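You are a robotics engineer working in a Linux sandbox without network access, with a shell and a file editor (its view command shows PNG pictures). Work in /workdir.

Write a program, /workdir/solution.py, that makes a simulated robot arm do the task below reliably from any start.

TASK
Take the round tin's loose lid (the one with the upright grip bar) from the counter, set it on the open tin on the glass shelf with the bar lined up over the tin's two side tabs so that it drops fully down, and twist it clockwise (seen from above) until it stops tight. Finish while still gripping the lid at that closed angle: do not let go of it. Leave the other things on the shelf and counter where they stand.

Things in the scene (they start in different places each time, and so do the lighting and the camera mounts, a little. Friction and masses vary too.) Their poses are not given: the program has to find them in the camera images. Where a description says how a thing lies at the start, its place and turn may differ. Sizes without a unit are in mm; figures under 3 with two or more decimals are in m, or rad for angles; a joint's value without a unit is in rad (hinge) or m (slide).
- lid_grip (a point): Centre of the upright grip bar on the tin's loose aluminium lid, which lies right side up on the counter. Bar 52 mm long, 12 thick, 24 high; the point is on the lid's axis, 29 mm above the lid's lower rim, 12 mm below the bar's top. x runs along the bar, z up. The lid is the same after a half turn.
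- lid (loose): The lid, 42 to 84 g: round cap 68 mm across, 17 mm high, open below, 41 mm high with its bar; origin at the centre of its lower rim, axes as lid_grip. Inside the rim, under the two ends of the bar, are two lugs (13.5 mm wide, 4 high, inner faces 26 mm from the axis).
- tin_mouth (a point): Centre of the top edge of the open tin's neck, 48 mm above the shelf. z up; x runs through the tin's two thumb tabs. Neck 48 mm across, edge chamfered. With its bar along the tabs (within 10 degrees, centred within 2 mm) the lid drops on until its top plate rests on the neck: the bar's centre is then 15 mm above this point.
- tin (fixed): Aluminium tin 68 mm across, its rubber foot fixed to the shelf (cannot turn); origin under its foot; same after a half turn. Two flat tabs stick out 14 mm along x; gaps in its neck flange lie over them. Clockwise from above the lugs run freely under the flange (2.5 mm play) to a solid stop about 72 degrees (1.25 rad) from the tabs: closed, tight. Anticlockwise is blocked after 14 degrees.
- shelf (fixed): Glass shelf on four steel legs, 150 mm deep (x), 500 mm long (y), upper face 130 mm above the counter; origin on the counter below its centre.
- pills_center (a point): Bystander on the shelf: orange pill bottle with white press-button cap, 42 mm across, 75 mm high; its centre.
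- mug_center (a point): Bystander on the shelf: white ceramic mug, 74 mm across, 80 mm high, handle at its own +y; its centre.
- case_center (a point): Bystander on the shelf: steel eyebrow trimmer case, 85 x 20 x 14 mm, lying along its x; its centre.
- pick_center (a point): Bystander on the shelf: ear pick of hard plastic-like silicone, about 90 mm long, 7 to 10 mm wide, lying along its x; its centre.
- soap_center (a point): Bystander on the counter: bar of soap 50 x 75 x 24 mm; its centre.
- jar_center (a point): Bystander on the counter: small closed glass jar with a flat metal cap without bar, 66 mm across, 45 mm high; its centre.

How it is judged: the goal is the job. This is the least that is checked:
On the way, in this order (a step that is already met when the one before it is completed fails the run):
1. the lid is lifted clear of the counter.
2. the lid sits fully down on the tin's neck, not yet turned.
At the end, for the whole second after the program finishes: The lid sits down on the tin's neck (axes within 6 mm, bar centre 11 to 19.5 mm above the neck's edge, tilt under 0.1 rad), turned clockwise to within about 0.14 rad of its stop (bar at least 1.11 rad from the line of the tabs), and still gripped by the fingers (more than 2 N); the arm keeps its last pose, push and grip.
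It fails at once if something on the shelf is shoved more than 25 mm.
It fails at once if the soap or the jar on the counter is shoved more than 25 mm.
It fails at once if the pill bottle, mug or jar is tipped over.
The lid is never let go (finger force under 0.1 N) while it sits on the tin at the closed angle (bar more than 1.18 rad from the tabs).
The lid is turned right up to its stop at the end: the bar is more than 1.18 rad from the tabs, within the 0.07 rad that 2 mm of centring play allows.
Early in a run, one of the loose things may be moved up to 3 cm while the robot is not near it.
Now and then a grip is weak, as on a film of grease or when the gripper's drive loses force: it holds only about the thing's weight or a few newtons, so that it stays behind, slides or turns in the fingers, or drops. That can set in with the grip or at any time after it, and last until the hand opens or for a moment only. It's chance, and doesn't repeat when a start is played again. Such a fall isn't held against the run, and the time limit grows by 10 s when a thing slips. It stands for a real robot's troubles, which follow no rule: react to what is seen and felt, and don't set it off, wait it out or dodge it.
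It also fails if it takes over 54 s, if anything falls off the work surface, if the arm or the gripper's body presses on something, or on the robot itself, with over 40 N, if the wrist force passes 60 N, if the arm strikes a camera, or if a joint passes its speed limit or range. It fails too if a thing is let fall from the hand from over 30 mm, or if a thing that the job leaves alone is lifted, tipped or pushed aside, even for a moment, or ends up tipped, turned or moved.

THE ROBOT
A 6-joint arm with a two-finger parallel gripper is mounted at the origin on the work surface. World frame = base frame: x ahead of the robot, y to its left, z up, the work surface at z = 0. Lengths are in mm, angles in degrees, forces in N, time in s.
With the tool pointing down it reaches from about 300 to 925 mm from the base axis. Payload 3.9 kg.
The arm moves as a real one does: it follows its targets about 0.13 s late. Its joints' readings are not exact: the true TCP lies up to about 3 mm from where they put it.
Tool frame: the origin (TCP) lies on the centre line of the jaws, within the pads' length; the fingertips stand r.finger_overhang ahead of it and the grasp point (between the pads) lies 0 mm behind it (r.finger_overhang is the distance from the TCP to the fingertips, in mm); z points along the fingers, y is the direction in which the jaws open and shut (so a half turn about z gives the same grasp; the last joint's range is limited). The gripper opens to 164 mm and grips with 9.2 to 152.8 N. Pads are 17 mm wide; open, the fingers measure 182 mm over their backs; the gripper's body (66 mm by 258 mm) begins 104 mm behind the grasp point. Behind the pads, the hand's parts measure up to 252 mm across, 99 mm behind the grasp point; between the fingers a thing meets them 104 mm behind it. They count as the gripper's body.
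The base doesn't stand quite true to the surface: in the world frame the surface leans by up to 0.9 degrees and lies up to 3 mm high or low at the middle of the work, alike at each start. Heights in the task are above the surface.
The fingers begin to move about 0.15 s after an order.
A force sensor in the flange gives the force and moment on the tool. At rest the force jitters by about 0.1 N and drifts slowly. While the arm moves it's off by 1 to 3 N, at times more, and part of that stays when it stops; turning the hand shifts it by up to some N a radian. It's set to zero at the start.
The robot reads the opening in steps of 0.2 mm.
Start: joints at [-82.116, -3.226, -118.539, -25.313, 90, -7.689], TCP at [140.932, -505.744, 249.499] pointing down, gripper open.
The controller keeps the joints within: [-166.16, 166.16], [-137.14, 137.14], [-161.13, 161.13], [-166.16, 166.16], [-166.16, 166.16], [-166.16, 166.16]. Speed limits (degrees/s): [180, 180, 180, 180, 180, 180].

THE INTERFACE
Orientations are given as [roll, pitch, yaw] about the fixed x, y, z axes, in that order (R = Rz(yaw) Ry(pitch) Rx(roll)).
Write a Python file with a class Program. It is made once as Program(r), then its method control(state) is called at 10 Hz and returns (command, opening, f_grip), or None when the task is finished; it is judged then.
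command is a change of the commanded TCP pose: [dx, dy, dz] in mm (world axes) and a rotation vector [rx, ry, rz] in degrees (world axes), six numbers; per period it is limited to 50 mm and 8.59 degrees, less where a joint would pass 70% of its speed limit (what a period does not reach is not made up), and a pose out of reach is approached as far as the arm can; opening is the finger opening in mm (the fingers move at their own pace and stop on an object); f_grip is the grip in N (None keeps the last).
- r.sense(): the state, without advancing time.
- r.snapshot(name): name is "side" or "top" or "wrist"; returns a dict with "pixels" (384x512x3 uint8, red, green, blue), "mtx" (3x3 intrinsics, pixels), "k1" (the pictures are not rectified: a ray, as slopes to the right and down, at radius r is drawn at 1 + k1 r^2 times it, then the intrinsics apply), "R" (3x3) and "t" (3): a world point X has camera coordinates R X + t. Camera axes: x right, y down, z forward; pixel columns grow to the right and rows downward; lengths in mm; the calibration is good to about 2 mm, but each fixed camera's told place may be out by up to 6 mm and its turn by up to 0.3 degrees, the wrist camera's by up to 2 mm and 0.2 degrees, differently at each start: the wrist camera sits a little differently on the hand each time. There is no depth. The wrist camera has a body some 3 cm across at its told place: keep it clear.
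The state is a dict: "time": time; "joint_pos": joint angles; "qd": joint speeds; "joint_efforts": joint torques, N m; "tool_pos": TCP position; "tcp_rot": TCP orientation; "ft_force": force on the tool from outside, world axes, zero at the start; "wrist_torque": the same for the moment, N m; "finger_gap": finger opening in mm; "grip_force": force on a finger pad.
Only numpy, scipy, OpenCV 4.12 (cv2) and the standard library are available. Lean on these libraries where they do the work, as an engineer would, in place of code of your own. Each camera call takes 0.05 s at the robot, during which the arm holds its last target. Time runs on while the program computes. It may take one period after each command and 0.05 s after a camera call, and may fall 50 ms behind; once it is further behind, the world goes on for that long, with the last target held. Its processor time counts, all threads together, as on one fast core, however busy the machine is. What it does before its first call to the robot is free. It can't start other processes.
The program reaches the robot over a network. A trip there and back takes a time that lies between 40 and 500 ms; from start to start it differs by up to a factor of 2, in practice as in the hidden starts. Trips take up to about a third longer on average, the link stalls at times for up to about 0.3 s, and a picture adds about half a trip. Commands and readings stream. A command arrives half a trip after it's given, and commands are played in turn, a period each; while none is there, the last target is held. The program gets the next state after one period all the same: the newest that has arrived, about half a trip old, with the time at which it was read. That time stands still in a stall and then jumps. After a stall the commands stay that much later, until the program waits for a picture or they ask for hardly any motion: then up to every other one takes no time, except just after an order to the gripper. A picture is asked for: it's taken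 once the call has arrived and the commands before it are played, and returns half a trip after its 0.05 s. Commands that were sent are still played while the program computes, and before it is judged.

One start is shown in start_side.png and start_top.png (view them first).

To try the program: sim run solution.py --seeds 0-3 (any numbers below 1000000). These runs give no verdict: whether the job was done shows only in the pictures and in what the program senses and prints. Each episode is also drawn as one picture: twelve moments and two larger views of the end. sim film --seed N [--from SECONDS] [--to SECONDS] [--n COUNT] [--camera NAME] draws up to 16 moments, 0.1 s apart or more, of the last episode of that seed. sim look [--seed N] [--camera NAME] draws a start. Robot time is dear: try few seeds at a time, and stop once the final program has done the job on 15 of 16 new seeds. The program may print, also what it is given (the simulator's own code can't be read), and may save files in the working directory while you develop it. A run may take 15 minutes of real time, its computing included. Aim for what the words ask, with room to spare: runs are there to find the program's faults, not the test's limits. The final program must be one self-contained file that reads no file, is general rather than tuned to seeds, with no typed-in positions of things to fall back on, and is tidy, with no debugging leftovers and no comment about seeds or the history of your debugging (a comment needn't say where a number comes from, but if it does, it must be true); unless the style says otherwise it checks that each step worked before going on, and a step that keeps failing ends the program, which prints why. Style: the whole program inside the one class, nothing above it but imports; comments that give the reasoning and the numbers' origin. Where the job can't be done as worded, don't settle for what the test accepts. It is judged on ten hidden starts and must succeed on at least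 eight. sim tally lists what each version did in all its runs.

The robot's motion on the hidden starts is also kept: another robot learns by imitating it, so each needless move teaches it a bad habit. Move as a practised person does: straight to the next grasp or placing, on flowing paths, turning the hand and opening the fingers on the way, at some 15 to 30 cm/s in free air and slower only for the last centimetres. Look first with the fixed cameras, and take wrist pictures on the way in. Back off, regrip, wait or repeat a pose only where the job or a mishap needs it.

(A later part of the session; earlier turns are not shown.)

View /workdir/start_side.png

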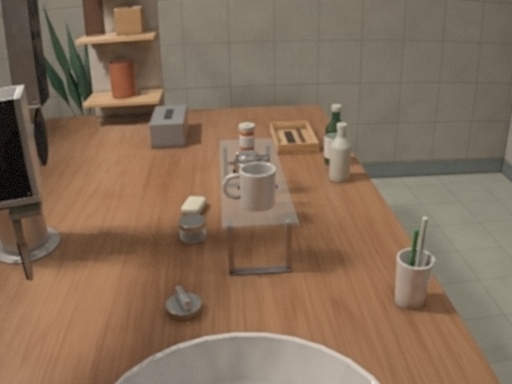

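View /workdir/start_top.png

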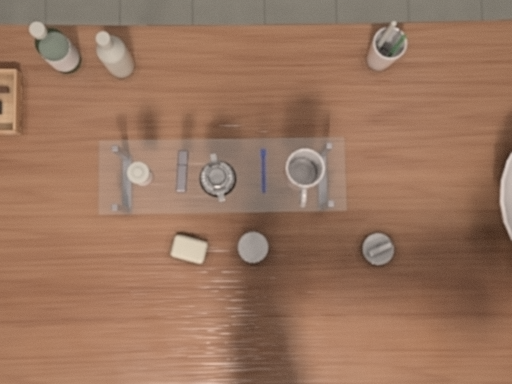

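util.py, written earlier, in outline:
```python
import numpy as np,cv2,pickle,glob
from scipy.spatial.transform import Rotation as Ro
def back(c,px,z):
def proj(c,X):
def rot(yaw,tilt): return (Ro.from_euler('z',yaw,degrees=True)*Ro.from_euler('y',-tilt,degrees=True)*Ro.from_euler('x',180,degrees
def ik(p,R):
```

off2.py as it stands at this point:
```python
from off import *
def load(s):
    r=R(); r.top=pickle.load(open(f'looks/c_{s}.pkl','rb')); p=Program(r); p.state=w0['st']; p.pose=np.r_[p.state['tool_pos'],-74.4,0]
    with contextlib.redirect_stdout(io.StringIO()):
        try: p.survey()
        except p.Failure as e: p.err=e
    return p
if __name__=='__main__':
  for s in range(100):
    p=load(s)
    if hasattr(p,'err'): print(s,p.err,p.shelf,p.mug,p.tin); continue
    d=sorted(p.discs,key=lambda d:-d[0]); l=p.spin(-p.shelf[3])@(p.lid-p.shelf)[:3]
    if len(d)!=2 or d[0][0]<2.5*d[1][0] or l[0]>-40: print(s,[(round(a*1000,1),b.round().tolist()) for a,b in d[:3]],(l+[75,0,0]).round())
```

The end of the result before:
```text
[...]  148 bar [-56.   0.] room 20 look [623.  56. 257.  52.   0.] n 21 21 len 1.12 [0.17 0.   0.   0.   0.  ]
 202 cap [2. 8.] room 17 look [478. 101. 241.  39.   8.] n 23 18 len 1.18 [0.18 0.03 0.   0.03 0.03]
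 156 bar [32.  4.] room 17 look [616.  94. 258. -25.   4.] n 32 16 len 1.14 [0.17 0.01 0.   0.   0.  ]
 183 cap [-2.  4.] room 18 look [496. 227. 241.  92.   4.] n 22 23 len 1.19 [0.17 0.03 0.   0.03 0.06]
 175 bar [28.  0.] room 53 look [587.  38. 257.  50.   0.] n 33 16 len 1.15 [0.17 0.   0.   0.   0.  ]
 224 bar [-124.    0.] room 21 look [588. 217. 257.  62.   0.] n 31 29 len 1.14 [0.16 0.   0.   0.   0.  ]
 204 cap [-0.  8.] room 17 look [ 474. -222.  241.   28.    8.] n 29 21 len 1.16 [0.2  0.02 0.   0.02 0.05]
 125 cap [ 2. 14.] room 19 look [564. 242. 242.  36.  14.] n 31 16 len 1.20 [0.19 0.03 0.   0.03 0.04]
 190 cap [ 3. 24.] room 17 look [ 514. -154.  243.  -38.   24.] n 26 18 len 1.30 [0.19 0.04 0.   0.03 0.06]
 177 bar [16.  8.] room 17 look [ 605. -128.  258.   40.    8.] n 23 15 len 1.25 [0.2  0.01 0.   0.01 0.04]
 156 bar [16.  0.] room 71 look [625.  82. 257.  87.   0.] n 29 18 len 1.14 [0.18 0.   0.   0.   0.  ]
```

```bash
cd /workdir; cat > hook.txt <<'E'


import pickle, os
_P = Program
class Program(_P):
    def __init__(s, r):
        super().__init__(r); s.log=[]; s.shots=[]; s.fits=[]; s.tag='%06x'%int.from_bytes(os.urandom(3),'big'); print('TAG',s.tag)
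    def picture(s,cam):
        sh=super().picture(cam); s.shots.append(dict({k:sh[k] for k in('pixels','R','t','mtx','k1')},cam=cam,time=s.state['time'],pose=s.pose.copy())); return sh
    def refine(s,shot,model,pose,*a,**k):
        o=super().refine(shot,model,pose,*a,**k); s.fits.append((len(s.shots)-1,shot['R'],shot['t'],model,pose,o)); s.report(f'   fit {"tin" if model is s.neck_model else "lid"} {o[0].round(2)} {o[1]:.2f}'); return o
    def map_obstacles(s):
        super().map_obstacles(); s.report(f'   shelf {s.shelf.round(1)}')
    def dump(s): pickle.dump((s.log,s.shots,s.fits),open(f'd/r_{s.tag}.pkl','wb'))
    def control(s,st):
        o=super().control(st); s.log.append((st,s.pose.copy(),s.opening))
        if o is None or np.linalg.norm(st['ft_force'])>25 or len(s.log)%40==0: s.dump()
        return o
E
cat > dev.sh <<'E'
cat solution.py ${2:-} hook.txt > dev.py; sim run dev.py --seeds $1 | tee last.txt | grep -v "^  printed"
python3 - <<'P'
import re,shutil
for s,t in re.findall(r'seed (\d+): .*?TAG (\w+)',open('last.txt').read(),re.S):
    try: shutil.move(f'd/r_{t}.pkl',f'd/s_{s}.pkl')
    except Exception as e: print(e)
P
E
cat > show.py <<'E'
from util import *
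import sys
rows=[]
for s in sys.argv[1:]:
    log,shots,fits=pickle.load(open(f'd/s_{s}.pkl','rb')); r=[]
    for i,sh in enumerate(shots):
        if sh['cam']!='wrist': continue
        im=cv2.resize(sh['pixels'],None,fx=2,fy=2,interpolation=cv2.INTER_CUBIC); U=[]
        for j,R,t,m,p0,(p,q) in fits:
            if j==i:
                uv=proj(dict(sh,R=R,t=t),Ro.from_euler('z',p[3],degrees=True).apply(m[:,:3])+p[:3])*2+.5; U.append(uv)
                for u in uv: cv2.circle(im,tuple((u*8).round().astype(int)),5,(255,0,0),-1,cv2.LINE_8,3)
        c=np.vstack(U) if U else np.array([[512,300]]); c=((c.min(0)+c.max(0))/2).astype(int).clip(240,[784,528])
        im=im[c[1]-240:c[1]+240,c[0]-240:c[0]+240].copy(); cv2.putText(im,f"{s} t={sh['time']:.1f}",(5,20),0,.7,(255,255,0),2); r.append(im)
    rows+=r
while len(rows)%4: rows.append(rows[0]*0)
cv2.imwrite('v.png',np.vstack([np.hstack(rows[i:i+4]) for i in range(0,len(rows),4)])[...,::-1])
E
cat > tr.py <<'E'
from util import *
import sys
log=pickle.load(open(f'd/s_{sys.argv[1]}.pkl','rb'))[0]
np.set_printoptions(suppress=True,linewidth=200)
for st,p,o in log:
    if float(sys.argv[2])<=st['time']<=float(sys.argv[3]): print('%.2f'%st['time'],p.round(1),st['tool_pos'].round(1),round(st['tcp_rot'][2],1),'F',st['ft_force'].round(1),'T',st['wrist_torque'].round(2),round(st['finger_gap'],1),round(st['grip_force']))
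E
bash dev.sh 0,1,5; python3 show.py 0 1 5
```

View /workdir/v.png

```text
seed 0: ran (21.62 s, 0.14 s of it while the program computed)
  peaks (forces smoothed over 0.04 s; joint_speed as a share of its limit): {'wrist_N': 26.2, 'joint_speed': 0.55}
    TAG b2ef3f
      0.0 s  lid at [471. 162.   0.  24.], tin at [568. 216.   0.  36.]
      0.0 s     shelf [555.   56.    0.   -3.5]
      3.9 s     fit lid [473.17 148.68   5.86  24.28] 0.45
      3.9 s     shelf [552.   56.    5.9  -3.5]
      4.0 s  cap grip at [473. 149.  24.  -4.  24.], 22 mm clear
      7.5 s     fit lid [ 10.14   6.1  -17.55  27.02] 0.14
      7.5 s     fit tin [568.27 217.36  -6.56  38.46] 0.18
      9.4 s  lid down, +24.2 mm from the height of its seat
     10.8 s     fit lid [  9.96   6.17 -18.15  27.76] 0.15
     10.8 s     fit tin [568.   217.2   -6.06  38.7 ] 0.17
     12.7 s  lid down, +23.9 mm from the height of its seat
     13.9 s     fit lid [  9.98   6.17 -18.87  27.61] 0.15
     13.9 s     fit tin [567.9  217.26  -5.78  38.39] 0.17
     15.8 s  lid down, +22.9 mm from the height of its seat
     17.1 s     fit lid [ 10.09   6.17 -19.45  27.33] 0.15
     17.1 s     fit tin [568.16 217.21  -6.43  38.73] 0.17
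     19.0 s  lid down, +22.8 mm from the height of its seat
     20.2 s  giving up: the lid does not drop onto the neck
seed 1: ran (7.96 s, 0.1 s of it while the program computed)
  peaks (forces smoothed over 0.04 s; joint_speed as a share of its limit): {'wrist_N': 2.08, 'joint_speed': 0.43}
    TAG f1a63a
      0.0 s  lid at [ 472. -233.    0.  116.], tin at [ 658. -119.    0.  167.]
      0.0 s     shelf [648.   54.    0.    3.2]
      2.8 s     fit lid [ 478.58 -237.3     6.44  120.02] 0.42
      2.9 s  bar grip at [ 474. -229.   41.  -60.   14.], 16 mm clear
      6.6 s  missed the lid: jaws at 0.4 mm
      6.6 s  giving up: no recovery
seed 5: ran (22.27 s, 0.1 s of it while the program computed)
  peaks (forces smoothed over 0.04 s; joint_speed as a share of its limit): {'wrist_N': 17.1, 'joint_speed': 0.33}
    TAG 15285d
      0.0 s  lid at [ 376. -251.    0.   68.], tin at [662. 204.   0.  94.]
      0.0 s     shelf [659.   32.    0.   -1.5]
      2.6 s     fit lid [ 379.   -254.38    7.06   63.2 ] 0.44
      2.7 s  bar grip at [ 379. -254.   40. -117.    0.], 78 mm clear
      7.9 s     fit lid [ -0.63   1.1  -38.08 175.29] 0.21
      7.9 s     fit tin [665.28 207.81  -8.45  96.52] 0.28
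     10.0 s  lid down, +17.5 mm from the height of its seat
     11.3 s     fit lid [ -0.64   1.15 -38.21 175.39] 0.21
     11.3 s     fit tin [665.38 207.58  -9.62  96.47] 0.27
     13.2 s  lid down, +19.1 mm from the height of its seat
     14.6 s     fit lid [ -0.56   1.1  -37.69 175.96] 0.21
     14.6 s     fit tin [665.32 207.59  -9.28  96.44] 0.27
     16.5 s  lid down, +19.3 mm from the height of its seat
     17.8 s     fit lid [ -0.62   1.08 -37.94 175.94] 0.21
     17.8 s     fit tin [665.31 207.58  -9.36  96.52] 0.27
     19.7 s  lid down, +19.1 mm from the height of its seat
     20.9 s  giving up: the lid does not drop onto the neck
seed 0 drawn, picture: /workdir/pics/film_9_0.png
seed 1 drawn, picture: /workdir/pics/film_9_1.png
seed 5 drawn, picture: /workdir/pics/film_9_5.png
3 run
```

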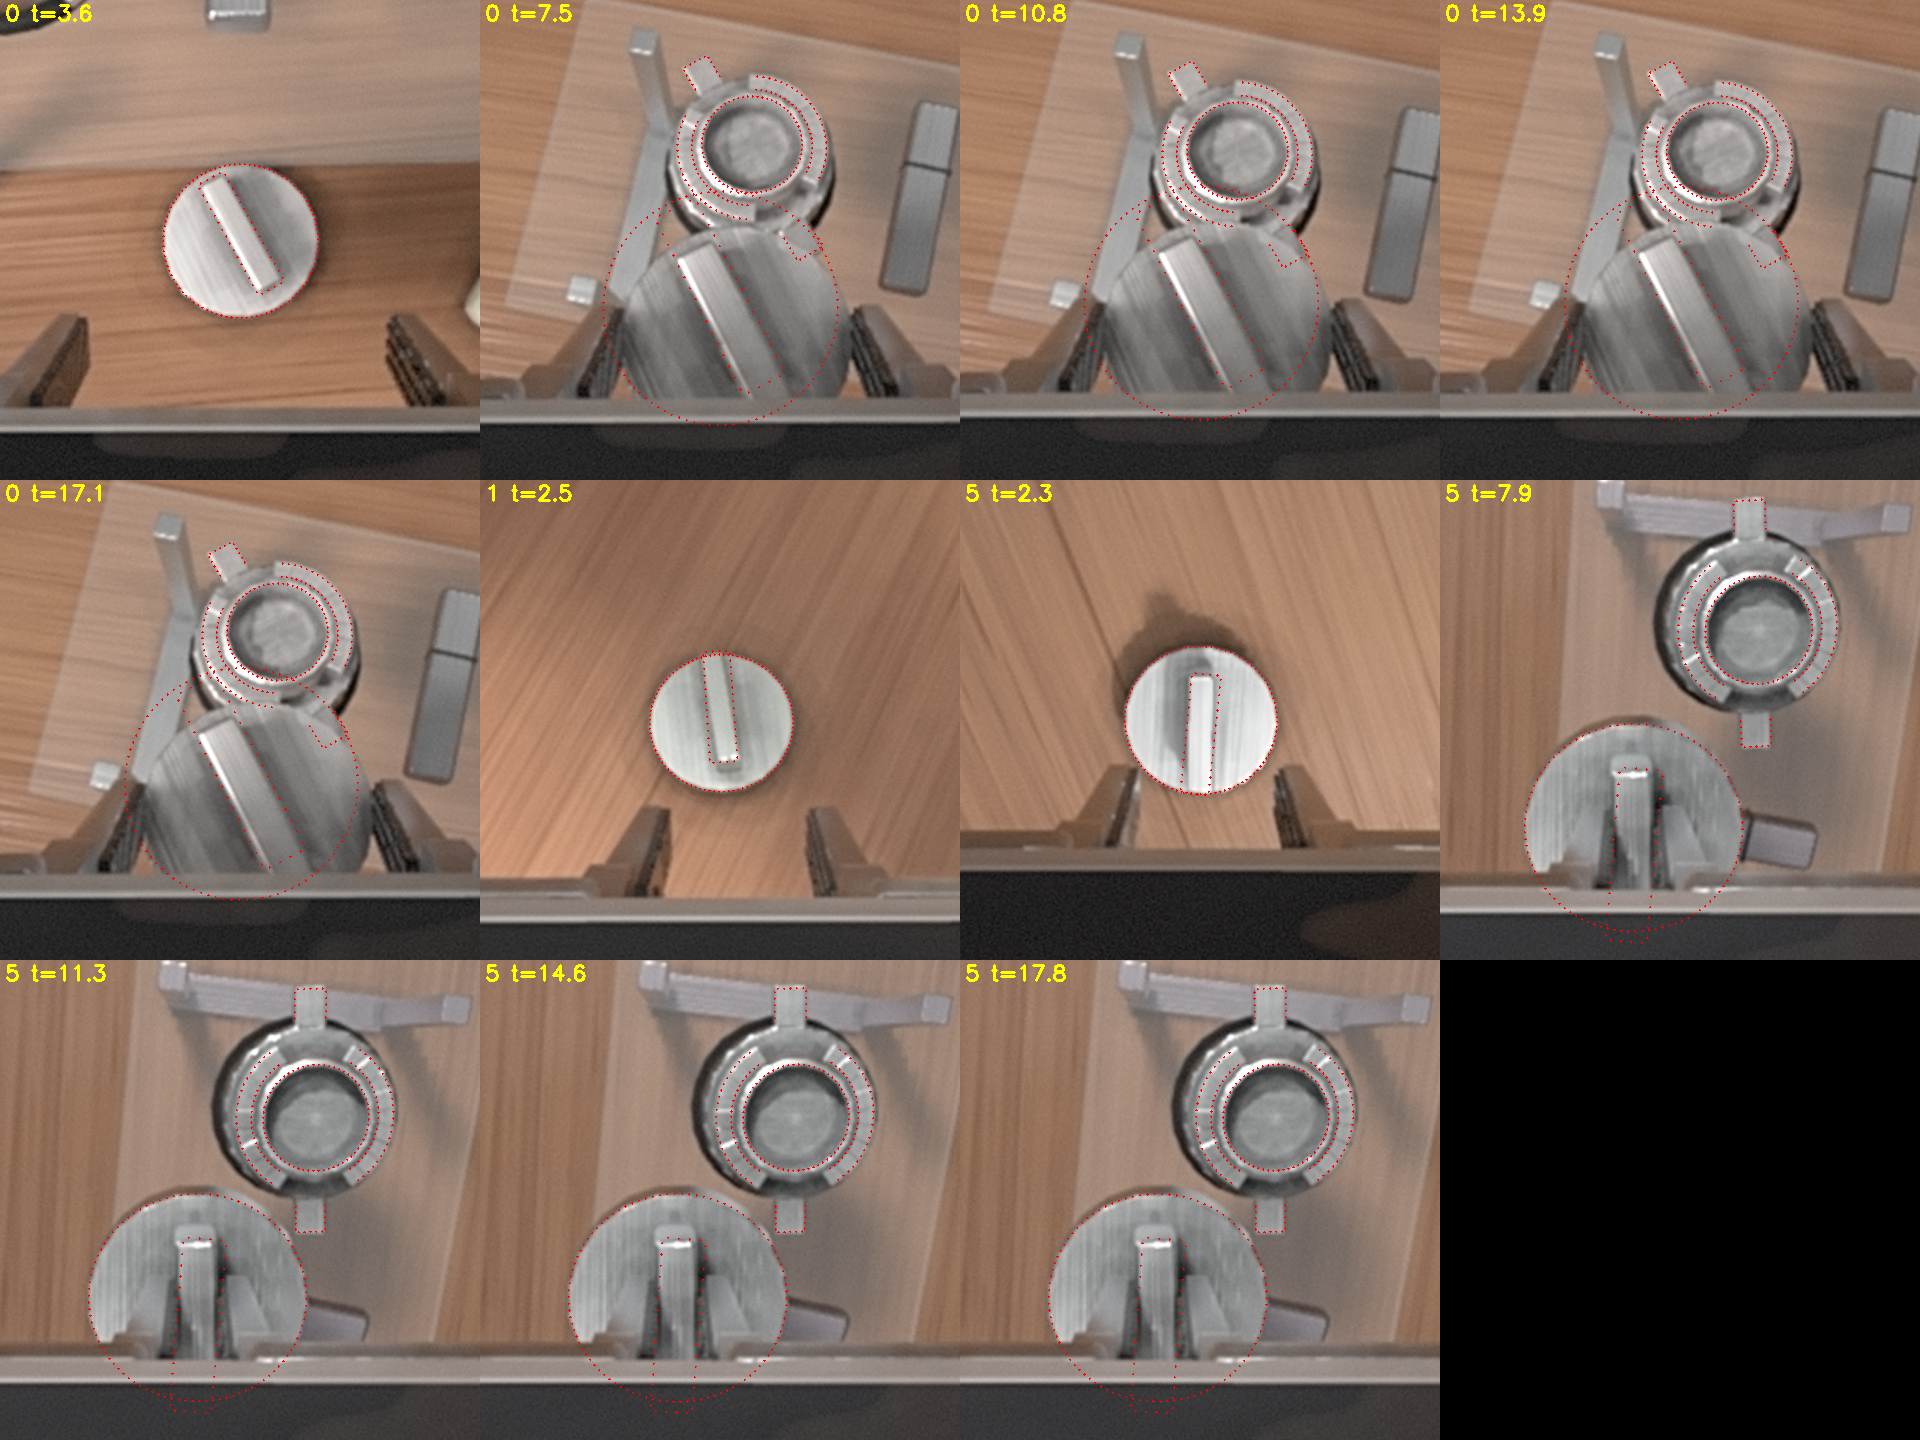

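```bash
cd /workdir; sim film --seed 1 --from 2.2 --to 5.2 --n 16 --camera wrist; python3 tr.py 1 2 5.3; python3 tr.py 5 7.2 10.6;python3 tr.py 0 8.3 9.8
```

View /workdir/pics/part_2_1.png

```text
picture: /workdir/pics/part_2_1.png
2.00 [ 408.8 -219.2  187.4  -65.6   22.8] [ 378.4 -291.7  210.8] -67.3 F [0.5 1.6 1.3] T [0.6  0.22 0.01] 39.9 0
2.09 [ 418.  -196.3  177.4  -65.    25.3] [ 389.  -270.3  204.9] -66.8 F [0.8 1.8 1.3] T [0.66 0.25 0.02] 39.9 0
2.20 [ 426.7 -177.7  166.4  -64.5   27.6] [ 400.4 -244.8  196.9] -66.2 F [1.1 2.4 1. ] T [0.74 0.29 0.01] 39.9 0
2.30 [ 433.7 -167.9  157.1  -64.2   29.2] [ 410.2 -221.4  188.4] -65.6 F [1.  2.7 2.3] T [0.83 0.33 0.  ] 39.9 0
2.39 [ 438.5 -164.3  150.8  -64.    30. ] [ 418.7 -201.   179.4] -65.1 F [0.6 3.5 2.9] T [0.97 0.4  0.04] 39.9 0
2.50 [ 440.2 -167.4  144.2  -64.    30. ] [ 427.7 -181.5  168.2] -64.5 F [-0.   4.8  1.7] T [1.14 0.46 0.03] 39.9 0
2.77 [ 442.3 -171.4  135.6  -64.    30. ] [ 438.8 -164.6  152.2] -64.0 F [-0.5  3.8  1.7] T [1.14 0.52 0.  ] 39.9 0
2.87 [ 443.8 -174.   127.3  -63.9   29.6] [ 439.7 -165.   150.4] -64.0 F [-0.7  4.5  3.3] T [1.09 0.51 0.  ] 39.9 0
2.97 [ 446.4 -178.8  118.1  -63.6   28.4] [ 441.1 -167.5  145.1] -64.0 F [-0.9  3.8  3.3] T [ 1.03  0.52 -0.02] 39.9 0
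3.07 [ 449.6 -184.6  109.6  -63.1   26.6] [ 442.1 -170.6  136.8] -64.0 F [-1.1  3.6  2.4] T [ 1.07  0.55 -0.01] 39.9 0
3.17 [ 453.1 -191.   101.6  -62.6   24.5] [ 443.7 -173.8  128. ] -63.8 F [-0.9  3.9  2.4] T [ 1.09  0.54 -0.  ] 39.9 0
3.25 [ 456.7 -197.7   94.1  -62.    22.2] [ 445.7 -177.4  120.5] -63.6 F [-0.1  4.7  0.6] T [1.12 0.59 0.  ] 39.9 0
3.35 [ 460.4 -204.6   86.6  -61.5   19.9] [ 449.1 -183.1  112.1] -63.2 F [-1.   3.   1.8] T [ 0.99  0.5  -0.02] 39.9 0
3.47 [ 464.1 -211.4   79.1  -60.9   17.7] [ 452.9 -190.5  102.2] -62.6 F [0.  3.4 1.9] T [0.91 0.47 0.01] 39.9 0
3.57 [ 467.6 -217.8   71.2  -60.4   15.6] [ 456.5 -197.2   94.2] -62.0 F [-0.6  2.9  1.1] T [0.81 0.43 0.01] 39.9 0
3.67 [ 470.5 -223.1   62.3  -60.    14.2] [ 460.1 -204.    86.7] -61.5 F [-0.3  3.2  1.5] T [ 0.73  0.39 -0.  ] 39.9 0
3.77 [ 471.8 -225.5   54.   -60.    14. ] [ 463.8 -210.7   79.1] -60.9 F [0.1 3.4 1.1] T [0.63 0.34 0.01] 39.9 0
3.87 [ 472.6 -227.    47.9  -60.    14. ] [ 467.4 -217.1   71.9] -60.5 F [0.2 2.4 1.6] T [0.52 0.29 0.01] 39.9 0
3.95 [ 473.1 -227.9   44.3  -60.    14. ] [ 469.8 -221.6   65.1] -60.2 F [0.3 1.2 0.8] T [0.42 0.24 0.01] 39.9 0
4.07 [ 473.4 -228.4   42.3  -60.    14. ] [ 471.3 -225.    55.2] -60.0 F [1.1 2.7 1.1] T [0.48 0.29 0.01] 39.9 0
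4.17 [ 473.6 -228.6   41.2  -60.    14. ] [ 472.2 -226.6   48.9] -60.0 F [0.2 2.3 1. ] T [0.49 0.29 0.02] 39.9 0
4.26 [ 473.6 -228.6   41.2  -60.    14. ] [ 472.8 -227.6   45.2] -60.0 F [0.6 1.8 1.2] T [0.49 0.27 0.01] 39.9 0
4.37 [ 473.6 -228.6   41.2  -60.    14. ] [ 473.2 -228.3   42.7] -60.0 F [0.2 2.3 1.4] T [0.49 0.29 0.01] 39.9 0
4.47 [ 473.6 -228.6   41.2  -60.    14. ] [ 473.5 -228.6   41.7] -60.0 F [0.2 2.3 0.9] T [0.5  0.29 0.01] 39.9 0
4.57 [ 473.6 -228.6   41.2  -60.    14. ] [ 473.5 -228.7   41.4] -60.0 F [0.3 2.3 1.1] T [0.51 0.28 0.01] 34.9 0
4.67 [ 473.6 -228.6   41.2  -60.    14. ] [ 473.7 -228.8   41.5] -60.0 F [0.2 2.  1.3] T [0.52 0.27 0.01] 21.5 0
4.77 [ 473.6 -228.6   41.2  -60.    14. ] [ 473.7 -228.7   41.4] -60.0 F [-0.   2.4  1.4] T [0.47 0.32 0.  ] 7.2 0
4.87 [ 473.6 -228.6   41.2  -60.    14. ] [ 473.7 -228.8   41.4] -60.0 F [0.6 2.1 1.4] T [0.5  0.28 0.02] 0.9 0
4.96 [ 473.6 -228.6   41.2  -60.    14. ] [ 473.6 -228.8   41.4] -60.0 F [0.  2.1 1.4] T [0.49 0.3  0.01] 0.4 0
5.07 [ 473.6 -228.6   41.2  -60.    14. ] [ 473.6 -228.8   41.4] -60.0 F [0.3 1.8 1.6] T [0.51 0.28 0.01] 0.4 0
5.16 [ 473.6 -228.6   41.2  -60.    14. ] [ 473.6 -228.8   41.4] -60.0 F [0.4 2.  1.3] T [0.49 0.28 0.01] 0.4 0
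5.27 [ 473.6 -228.6   41.2  -60.    14. ] [ 473.6 -228.8   41.4] -60.0 F [0.2 2.4 1.6] T [0.5  0.28 0.01] 0.4 0
7.21 [596.2  95.2 266.2  66.3   0. ] [570.6  45.6 265.6] 42.5 F [-2.  -5.6  0.1] T [-0.35  0.07  0.26] 11.7 44
7.30 [603.8 110.3 264.7  73.6   0. ] [577.8  59.1 266.4] 49.2 F [-1.1 -6.4  0. ] T [-0.34  0.04  0.25] 11.7 44
7.40 [611.2 125.2 262.6  80.7   0. ] [585.6  74.  266.6] 56.5 F [-0.3 -7.9  0.3] T [-0.35  0.03  0.26] 11.7 44
7.51 [617.6 138.4 260.4  87.    0. ] [594.   90.2 265.9] 64.4 F [ 0.  -6.4 -0.2] T [-0.36 -0.    0.26] 11.7 44
7.61 [621.4 146.3 258.7  90.8   0. ] [601.5 105.3 264.6] 71.7 F [ 0.6 -7.6 -0.3] T [-0.38 -0.03  0.26] 11.7 44
7.71 [625.2 154.1 257.   94.5   0. ] [608.5 119.9 262.4] 78.7 F [ 0.8 -7.3 -0.5] T [-0.36 -0.04  0.28] 11.7 44
7.81 [625.2 154.1 257.   94.5   0. ] [614.7 132.9 260.2] 84.9 F [ 1.5 -5.7 -0.8] T [-0.25 -0.14  0.27] 11.7 44
7.89 [626.7 156.  256.1  94.7   0. ] [618.6 141.1 258.6] 88.8 F [ 1.8 -6.4 -0.3] T [-0.33 -0.08  0.25] 11.7 44
8.10 [629.8 159.7 254.4  95.2   0. ] [623.9 152.1 256.4] 93.9 F [ 1.7 -5.9 -0.5] T [-0.31 -0.09  0.24] 11.7 44
8.29 [634.3 165.3 251.7  95.9   0. ] [624.9 153.3 257. ] 94.4 F [ 1.5 -6.7 -0.6] T [-0.37 -0.08  0.25] 11.7 44
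8.38 [640.2 172.8 247.9  96.9   0. ] [625.3 153.9 257. ] 94.5 F [ 1.5 -7.  -0.7] T [-0.42 -0.08  0.26] 11.7 44
8.49 [646.2 180.6 243.5  97.9   0. ] [627.1 156.  256.1] 94.8 F [ 1.6 -6.8 -0.5] T [-0.4  -0.07  0.24] 11.7 44
8.58 [651.9 188.3 238.5  98.8   0. ] [629.8 159.4 254.6] 95.2 F [ 1.7 -6.7 -0.1] T [-0.41 -0.05  0.24] 11.7 44
8.68 [657.3 195.8 232.9  99.7   0. ] [634.2 164.8 252. ] 95.9 F [ 1.9 -7.5 -0.6] T [-0.44 -0.07  0.26] 11.7 44
8.79 [661.8 202.2 226.6 100.5   0. ] [640.1 172.4 247.9] 96.9 F [ 2.  -6.9  0.2] T [-0.39 -0.06  0.24] 11.7 44
8.88 [664.6 206.2 220.8 100.9   0. ] [645.4 179.5 244. ] 97.7 F [ 1.7 -6.5  0.3] T [-0.38 -0.1   0.24] 11.7 44
8.98 [665.8 208.  216.2 101.2   0. ] [651.1 187.2 239.1] 98.7 F [ 1.6 -6.9  0.2] T [-0.37 -0.12  0.25] 11.7 44
9.08 [666.2 208.6 213.3 101.2   0. ] [656.5 194.5 233.5] 99.6 F [ 1.8 -6.5  0.4] T [-0.34 -0.13  0.26] 11.7 44
9.19 [666.2 208.6 211.6 101.2   0. ] [661.1 201.2 227. ] 100.4 F [ 2.5 -6.4 -0.1] T [-0.34 -0.16  0.26] 11.7 44
9.28 [666.2 208.6 210.4 101.2   0. ] [663.5 204.7 222.1] 100.8 F [ 2.2 -6.4 -0. ] T [-0.35 -0.12  0.25] 11.7 44
9.28 [666.2 208.6 209.2 101.2   0. ] [663.7 205.  221.7] 100.8 F [ 1.8 -6.3 -0.2] T [-0.34 -0.11  0.24] 11.7 44
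9.49 [666.2 208.6 208.  101.2   0. ] [666.8 208.3 214.9] 101.2 F [ 2.1 -6.7  0.3] T [-0.38 -0.12  0.24] 11.7 44
9.58 [666.2 208.6 206.8 101.2   0. ] [666.8 208.5 212.9] 101.2 F [ 1.5 -6.5 -0.1] T [-0.37 -0.08  0.23] 11.7 44
9.68 [666.2 208.6 211.6 101.2   0. ] [666.8 208.6 211.6] 101.2 F [ 1.3 -6.5  5. ] T [-0.38  0.33  0.25] 11.7 44
9.79 [666.2 208.6 211.6 101.2   0. ] [667.4 208.8 211.3] 101.2 F [ 0.2 -6.7 11.6] T [-0.44  0.9   0.24] 11.7 44
9.89 [666.2 208.6 211.6 101.2   0. ] [668.  208.9 211.2] 101.2 F [-1.4 -6.7 16.8] T [-0.5   1.27  0.22] 11.7 45
9.97 [666.2 208.6 213.6 101.2   0. ] [668.2 209.  211.1] 101.2 F [ 0.  -6.7 17.5] T [-0.47  1.03  0.24] 11.7 45
10.08 [665.8 208.  217.9 101.1   0. ] [667.5 208.8 211.7] 101.2 F [ 3.8 -6.5  7.3] T [-0.33 -0.38  0.24] 11.7 44
10.18 [664.3 205.9 224.1 100.9   0. ] [666.8 208.7 211.7] 101.2 F [ 3.6 -6.2  3.8] T [-0.36 -0.28  0.24] 11.7 44
10.28 [661.1 201.2 231.4 100.3   0. ] [665.5 208.4 212.3] 101.2 F [ 2.2 -7.  -2. ] T [-0.37 -0.13  0.26] 11.7 44
10.39 [656.5 194.6 237.9  99.6   0. ] [664.7 208.1 216.9] 101.2 F [ 2.3 -6.1 -1. ] T [-0.31 -0.16  0.25] 11.7 44
10.49 [651.2 187.3 243.   98.7   0. ] [663.5 205.9 223.6] 100.9 F [ 2.3 -5.  -1.3] T [-0.24 -0.19  0.23] 11.7 44
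10.59 [645.5 179.7 247.2  97.7   0. ] [661.2 201.3 231.5] 100.4 F [ 2.5 -6.  -0.3] T [-0.29 -0.2   0.25] 11.7 44
8.39 [546.  210.3 214.3  10.9  24. ] [521.1 211.3 231.6] 10.0 F [-9.4 -5.6 -3. ] T [-0.34  1.37  0.03] 66.8 45
8.49 [552.8 209.9 207.6  11.2  24. ] [530.1 210.9 226. ] 10.3 F [-8.9 -5.4 -3.1] T [-0.35  1.32  0.02] 66.8 45
8.60 [556.9 209.6 201.8  11.3  24. ] [539.4 210.5 219.5] 10.7 F [-8.5 -6.3 -3.7] T [-0.38  1.31  0.01] 66.8 45
8.70 [558.9 209.4 197.4  11.4  24. ] [547.2 210.  213. ] 10.9 F [-8.4 -5.9 -3.4] T [-0.39  1.29  0.02] 66.8 45
8.79 [559.5 209.4 194.6  11.4  24. ] [552.5 209.7 207.4] 11.1 F [-8.3 -5.7 -3.5] T [-0.38  1.31  0.03] 66.8 45
8.89 [559.5 209.4 193.   11.4  24. ] [556.4 209.4 202. ] 11.3 F [-9.5 -6.  -2.2] T [-0.32  1.2   0.04] 66.8 45
8.99 [559.5 209.4 191.8  11.4  24. ] [559.3 209.6 199.4] 11.4 F [-13.5  -6.9  12.2] T [0.13 0.66 0.11] 66.8 45
9.10 [559.6 209.4 190.6  11.4  24. ] [561.6 210.7 199.1] 11.4 F [-6.3 -2.  13.6] T [ 1.41 -1.25  0.4 ] 66.8 45
9.20 [559.6 209.4 198.6  11.4  24. ] [562.6 211.2 198.6] 11.4 F [-9.2 -4.  19.7] T [ 1.3  -1.02  0.36] 66.8 45
9.29 [559.6 209.4 198.6  11.4  24. ] [563.4 211.3 198.6] 11.4 F [-10.3  -5.3  24. ] T [ 1.21 -1.09  0.2 ] 66.8 45
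9.40 [559.6 209.4 198.6  11.4  24. ] [562.8 211.2 198.9] 11.4 F [-4.5 -2.8  9.2] T [ 1.08 -1.13  0.2 ] 66.8 45
9.45 [559.5 209.4 200.6  11.4  24. ] [561.9 210.9 199.2] 11.4 F [-3.9 -1.8  3. ] T [ 0.96 -0.7   0.3 ] 66.8 45
9.59 [558.4 209.5 204.9  11.4  24. ] [560.9 210.7 199.9] 11.4 F [-2.9 -1.9 -0.7] T [ 0.76 -0.53  0.3 ] 66.8 45
9.70 [555.  209.7 211.   11.3  24. ] [560.4 210.1 200.1] 11.4 F [-8.1 -5.8  1.3] T [-0.07  0.53  0.05] 66.8 45
9.78 [548.5 210.2 218.   11.   24. ] [559.5 209.6 201.1] 11.4 F [-8.3 -6.  -2.2] T [-0.29  0.99  0.02] 66.8 45
```

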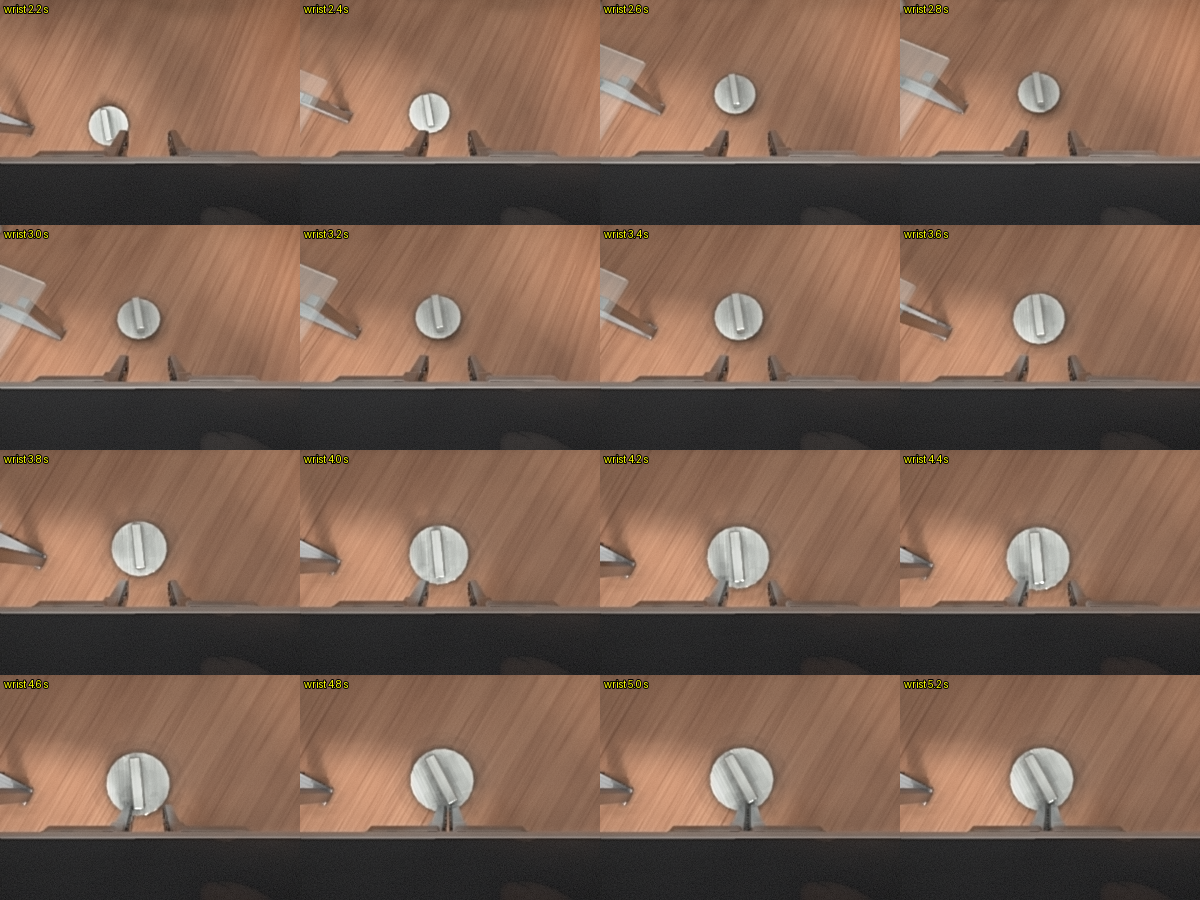

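```bash
cd /workdir; cat > chk.py <<'E'
from off2 import *
np.set_printoptions(suppress=True,linewidth=200,precision=2)
p=load(1)
def prep(sh):
    p.r.snapshot=lambda n:sh
    return p.picture('x')
log,pics=pickle.load(open('d/ex1.pkl','rb'))
w=[q for q in pics if q['cam']=='wrist']
for i in (0,5,6,7,8,9):
    sh=prep(w[i]); l,_=p.search(sh,p.cap_model,np.array([490,-240,0,0.]),45,1.5); l,_=p.find_bar(sh,l); print(i,w[i]['st']['time'],p.refine(sh,p.lid_model,l), l)
for i in (1,2,12,13):
    sh=prep(w[i]); p.tin=np.array([657,-119,0,167.]); p.find_tin_closely(sh); print(i,p.tin)
for s in (1,0,5):
  log,shots,fits=pickle.load(open(f'd/s_{s}.pkl','rb'))
  for sh in shots[1:3]:
    H=sh['R'].T@p.mount[0]; pos=sh['R'].T@(p.mount[1]-sh['t'])
    print(sh['time'],sh['pose'],pos,Ro.from_matrix(H).as_euler('xyz',degrees=True))
    for st,_,_ in log:
        if -.1<st['time']-sh['time']<.45: print('    ',st['time'],st['tool_pos'],st['tcp_rot'])
E
python3 chk.py
```

```text
0 2.7667 (array([ 499.32, -247.83,    7.31,  120.18]), np.float64(0.41538286059547)) [ 499.  -247.5    0.   120. ]
5 16.7417 (array([ 498.4 , -248.04,    6.02,  125.18]), np.float64(0.38220896862775966)) [ 499. -249.    0.  132.]
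6 19.5333 (array([ 502.03, -248.98,    6.01,  119.98]), np.float64(0.4070284817504752)) [ 502. -249.    0.  120.]
7 20.65 (array([ 501.78, -249.12,    4.48,  120.75]), np.float64(0.40869037128217955)) [ 502. -249.    0.  120.]
8 21.4167 (array([ 501.78, -249.15,    4.73,  121.61]), np.float64(0.4097400573191835)) [ 502. -249.    0.  120.]
9 22.7 (array([ 501.56, -249.39,    4.  ,  128.98]), np.float64(0.38926875433625197)) [ 502. -249.    0.  128.]
1 [ 662.   -122.16   -8.66  166.41]
2 [ 661.91 -122.43   -5.29  166.38]
12 [ 662.44 -122.43   -7.28  166.46]
13 [ 660.91 -122.14   -4.86  165.85]
2.5 [ 438.51 -164.34  150.78  -64.     30.  ] [ 433.22 -171.98  160.59] [-179.87  -28.61  -64.25]
     2.5 [ 427.67 -181.53  168.23] [-179.88  -27.3   -64.54]
     2.7667 [ 438.85 -164.64  152.23] [-179.89  -29.86  -64.  ]
     2.8667 [ 439.67 -164.97  150.4 ] [-179.85  -30.03  -64.05]
3.5917 [429.22 164.56 133.24  -3.5   20.  ] [426.76 152.44 143.  ] [-179.9   -19.44   -4.67]
     3.5917 [425.77 142.63 148.74] [-179.9   -19.01   -5.61]
     3.85 [429.21 164.08 134.61] [-179.93  -19.98   -3.55]
     3.95 [430.53 164.7  131.67] [-179.93  -20.09   -3.51]
7.55 [488.73 211.61 248.37   8.72  24.  ] [485.26 209.81 249.21] [179.92 -23.79   8.45]
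     7.45 [470.76 203.4  255.09] [179.97 -22.98   7.04]
     7.55 [481.27 208.06 251.45] [179.94 -23.64   8.07]
     7.8 [488.26 211.26 248.47] [179.97 -23.97   8.71]
     7.8917 [489.34 211.46 248.34] [179.99 -24.02   8.75]
2.2667 [ 376. -251.  148. -112.    0.] [ 372.99 -258.75  156.92] [-179.84   -0.04 -111.13]
     2.2667 [ 364.37 -276.3   171.36] [-179.81   -0.08 -109.06]
     2.6 [ 376.24 -252.14  149.69] [-179.9    -0.02 -111.92]
     2.7083 [ 376.62 -251.91  146.25] [-179.86   -0.03 -111.99]
7.8917 [625.15 154.14 257.    94.5    0.  ] [622.6  149.58 256.71] [-179.85    0.04   92.81]
     7.8083 [614.71 132.9  260.2 ] [-179.87    0.05   84.91]
     7.8917 [618.56 141.06 258.59] [-179.86    0.05   88.76]
     8.1 [623.9  152.06 256.42] [-179.87    0.03   93.92]
     8.2917 [624.86 153.29 256.97] [-179.97    0.03   94.4 ]
```

```bash
cd /workdir; cat > cal.txt <<'E'


_Q=Program
class Program(_Q):
    def go(s,p,v=250,w=3):
        s.move(s.curve(s.pose,np.array(p,float)),v); yield from s.arrive(); yield from s.wait(w)
    def touch(s,name):
        yield from s.wait(2); s.rest=s.state['ft_force'].copy(); z=s.pose[2]
        while s.felt()[2]<3 and s.pose[2]>z-25:
            s.queue.append(s.raised(s.pose,-.8)); yield
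        yield from s.wait(3)
        s.report(f"touch {name} {s.state['tool_pos'].round(2)} cmd {s.pose[2]:.1f} F {s.felt().round(1)}")
    def run(s):
        s.survey(); s.opening=100
        L=np.array([379,-254.]);T=np.array([665,207.])
        for d in ([0,60,160],[-150,-60,160],[-60,0,70]):
            yield from s.go([L[0]+d[0]+30,L[1]+d[1],d[2],0,0]); s.picture('wrist')
        s.opening=0
        yield from s.go([L[0]+40,L[1]-60,70,0,0],w=0)
        yield from s.go([L[0]+40,L[1]-60,20,0,0]); yield from s.touch('counter')
        yield from s.go([L[0]+40,L[1]-60,150,0,0],w=0); s.opening=150
        yield from s.go([520,-60,270,0,0],w=0)
        for d in ([-140,-90,260],[-140,90,260],[-10,60,260],[-70,0,340],[-60,0,225]):
            yield from s.go([T[0]+d[0],T[1]+d[1],d[2],0,0]); s.picture('wrist')
        s.opening=0; yield from s.wait(9)
        yield from s.go([T[0]-22,T[1],200,0,0]); yield from s.touch('neck')
        yield from s.go([T[0]-22,T[1],230,0,0],w=0)
E
bash dev.sh 5 cal.txt; cp d/s_5.pkl d/cal5.pkl
```

```text
seed 5: stopped at 9.34 s: the force at the wrist passed 60 N (9.34 s, 0.2 s of it while the program computed)
  peaks (forces smoothed over 0.04 s; joint_speed as a share of its limit): {'wrist_N': 60.58, 'joint_speed': 0.23}
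    TAG 3aa189
      0.0 s  lid at [ 376. -251.    0.   68.], tin at [662. 204.   0.  94.]
      0.0 s     shelf [659.   32.    0.   -1.5]
seed 5 drawn, picture: /workdir/pics/film_10_5.png
1 run
```

```bash
cd /workdir; python3 tr.py 5 7.6 10
```

View /workdir/pics/film_10_5.png

```text
7.64 [ 419.  -314.    23.4    0.     0. ] [ 419.8 -314.9   56.9] -0.0 F [-1.6 -3.4  1. ] T [-0.2   0.1   0.14] 0.4 0
7.74 [ 419. -314.   20.    0.    0.] [ 419.8 -314.8   44.9] 0.0 F [-2.  -3.1  0.3] T [-0.18  0.12  0.15] 0.4 0
7.83 [ 419. -314.   20.    0.    0.] [ 419.5 -314.5   33.9] -0.0 F [-2.1 -3.5 -0.6] T [-0.18  0.12  0.14] 0.4 0
7.94 [ 419. -314.   20.    0.    0.] [ 419.3 -314.3   25. ] -0.0 F [-1.5 -3.3 -0.6] T [-0.17  0.13  0.14] 0.4 0
8.04 [ 419. -314.   20.    0.    0.] [ 419.2 -314.2   21.3] -0.0 F [-1.7 -3.2 -0. ] T [-0.18  0.12  0.14] 0.4 0
8.10 [ 419. -314.   20.    0.    0.] [ 419.2 -314.2   20.7] 0.0 F [-1.8 -3.   0.3] T [-0.15  0.12  0.14] 0.4 0
8.23 [ 419. -314.   20.    0.    0.] [ 419.2 -314.3   20.5] -0.0 F [-2.  -3.3  0.5] T [-0.16  0.13  0.15] 0.4 0
8.34 [ 419.  -314.    19.2    0.     0. ] [ 419.2 -314.3   20.4] -0.0 F [-2.1 -3.2  0.6] T [-0.16  0.14  0.15] 0.4 0
8.44 [ 419.  -314.    18.4    0.     0. ] [ 419.1 -314.2   20.3] -0.0 F [-1.9 -3.2  0.5] T [-0.16  0.13  0.14] 0.4 0
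8.54 [ 419.  -314.    17.6    0.     0. ] [ 419.1 -314.2   20.2] -0.0 F [-1.9 -2.8  0.7] T [-0.16  0.12  0.13] 0.4 0
8.64 [ 419.  -314.    16.8    0.     0. ] [ 419.1 -314.2   19.7] -0.0 F [-1.7 -3.2  0.6] T [-0.17  0.11  0.13] 0.4 0
8.73 [ 419. -314.   16.    0.    0.] [ 419.  -314.1   19. ] -0.0 F [-1.8 -3.4  0.5] T [-0.17  0.12  0.14] 0.4 0
8.84 [ 419.  -314.    15.2    0.     0. ] [ 419.  -314.2   18.2] -0.0 F [-2.  -3.5  0.6] T [-0.17  0.14  0.15] 0.4 0
8.94 [ 419.  -314.    14.4    0.     0. ] [ 419.  -314.1   17.4] -0.0 F [-2.2 -3.6  0.5] T [-0.19  0.13  0.16] 0.4 0
9.03 [ 419.  -314.    13.6    0.     0. ] [ 419.  -314.1   16.6] -0.0 F [-2.1 -3.7  0.3] T [-0.2   0.15  0.16] 0.4 0
9.14 [ 419.  -314.    12.8    0.     0. ] [ 419.1 -314.1   15.8] 0.0 F [-1.7 -3.5  0.7] T [-0.17  0.12  0.13] 0.4 0
9.24 [ 419.  -314.    12.8    0.     0. ] [ 419.1 -314.2   15.5] 0.0 F [-17.3  12.   35.4] T [4.01 4.46 0.1 ] 0.4 17
```

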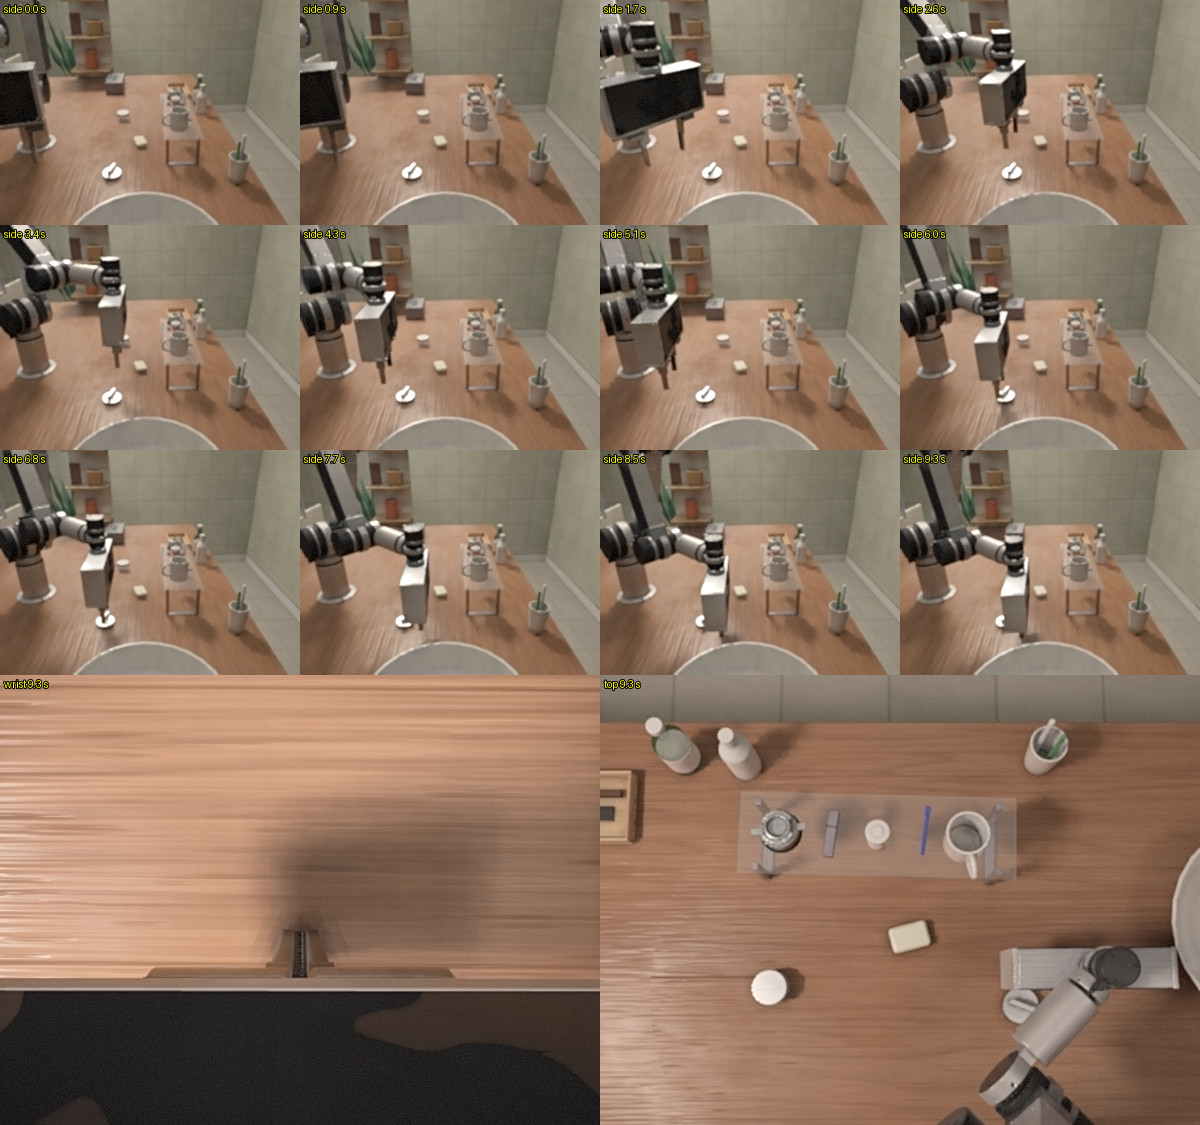

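```bash
cd /workdir; cp d/s_5.pkl d/cal5a.pkl; python3 - <<'E'
s=open('cal.txt').read()
a=s.index("        for d in ([0,60,160]");b=s.index("        yield from s.go([520,-60")
s=s[:a]+"        s.opening=150\n"+s[b:]
s=s.replace("-.8)","-.2)").replace("[T[0]-22,T[1],200,0,0]); yield","[T[0]-22,T[1],196,0,0],60); yield").replace("s.pose[2]>z-25","s.pose[2]>z-18").replace("yield from s.wait(3)\n        s.report","s.report")
open('cal.txt','w').write(s)
E
bash dev.sh 5 cal.txt; cp d/s_5.pkl d/cal5.pkl; python3 tr.py 5 13 40 | tail -22
```

```text
seed 5: ran (18.62 s, 0.12 s of it while the program computed)
  peaks (forces smoothed over 0.04 s; joint_speed as a share of its limit): {'wrist_N': 7.63, 'joint_speed': 0.18}
    TAG b6e8b6
      0.0 s  lid at [ 376. -251.    0.   68.], tin at [662. 204.   0.  94.]
      0.0 s     shelf [659.   32.    0.   -1.5]
     16.7 s  touch neck [643.15 206.85 189.83] cmd 189.0 F [-1.9 -0.8  4.3]
seed 5 drawn, picture: /workdir/pics/film_11_5.png
1 run
15.13 [643. 207. 192.   0.   0.] [643.  206.8 192.8] -0.0 F [-2.4 -3.7  0.8] T [-0.19  0.17  0.17] 0.4 0
15.22 [643.  207.  191.8   0.    0. ] [643.  206.8 192.6] -0.0 F [-2.6 -3.6  0.9] T [-0.16  0.18  0.15] 0.4 0
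15.26 [643.  207.  191.6   0.    0. ] [643.  206.8 192.5] -0.0 F [-2.7 -3.4  0.5] T [-0.15  0.17  0.17] 0.4 0
15.43 [643.  207.  191.4   0.    0. ] [643.  206.9 192.2] -0.0 F [-2.2 -3.3  0.4] T [-0.17  0.15  0.17] 0.4 0
15.53 [643.  207.  191.2   0.    0. ] [643.  206.8 191.9] -0.0 F [-2.7 -3.3  0.3] T [-0.16  0.14  0.16] 0.4 0
15.62 [643. 207. 191.   0.   0.] [643.  206.8 191.8] -0.0 F [-2.5 -3.6  0.5] T [-0.16  0.15  0.16] 0.4 0
15.73 [643.  207.  190.8   0.    0. ] [643.  206.8 191.5] -0.0 F [-2.1 -3.6  0.3] T [-0.18  0.15  0.16] 0.4 0
15.83 [643.  207.  190.6   0.    0. ] [643.  206.8 191.4] -0.0 F [-2.1 -3.4  0.5] T [-0.16  0.14  0.15] 0.4 0
15.93 [643.  207.  190.4   0.    0. ] [643.  206.8 191.1] -0.0 F [-2.4 -3.3  0.7] T [-0.16  0.15  0.16] 0.4 0
16.03 [643.  207.  190.2   0.    0. ] [643.  206.8 190.9] -0.0 F [-2.3 -3.1  0.3] T [-0.17  0.15  0.15] 0.4 0
16.12 [643. 207. 190.   0.   0.] [643.  206.8 190.8] -0.0 F [-2.3 -3.2  0.7] T [-0.17  0.15  0.16] 0.4 0
16.23 [643.  207.  189.8   0.    0. ] [643.  206.8 190.6] -0.0 F [-2.4 -3.2  0.3] T [-0.18  0.13  0.16] 0.4 0
16.33 [643.  207.  189.6   0.    0. ] [643.  206.8 190.3] -0.0 F [-2.2 -3.7  0.2] T [-0.19  0.12  0.15] 0.4 0
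16.43 [643.  207.  189.4   0.    0. ] [643.  206.8 190.2] -0.0 F [-1.9 -3.8  0.2] T [-0.19  0.12  0.16] 0.4 0
16.53 [643.  207.  189.2   0.    0. ] [643.1 206.8 190. ] -0.0 F [-2.2 -3.8  1.1] T [-0.21  0.21  0.16] 0.4 0
16.62 [643. 207. 189.   0.   0.] [643.1 206.8 189.9] -0.0 F [-2.9 -3.6  2.5] T [-0.26  0.42  0.13] 0.4 1
16.73 [643.  207.  192.9   0.    0. ] [643.1 206.8 189.8] -0.0 F [-4.4 -4.2  4.3] T [-0.32  0.81  0.15] 0.4 2
16.83 [643.  207.  202.5   0.    0. ] [643.2 206.9 189.8] -0.0 F [-6.1 -4.3  6.8] T [-0.43  1.25  0.15] 0.4 3
16.93 [643.  207.  216.5   0.    0. ] [643.1 206.8 189.7] -0.0 F [-4.2 -4.1  7.1] T [-0.32  0.77  0.15] 0.4 3
17.03 [643.  207.  226.1   0.    0. ] [642.  206.6 192.1] -0.0 F [-2.3 -3.6 -2. ] T [-0.22  0.14  0.15] 0.4 0
17.13 [643. 207. 230.   0.   0.] [642.2 206.6 201.5] -0.0 F [-1.8 -3.6 -1. ] T [-0.2   0.09  0.15] 0.4 0
17.23 [643. 207. 230.   0.   0.] [642.9 206.8 213.3] -0.0 F [-1.4 -3.5  0.1] T [-0.19  0.07  0.13] 0.4 0
```

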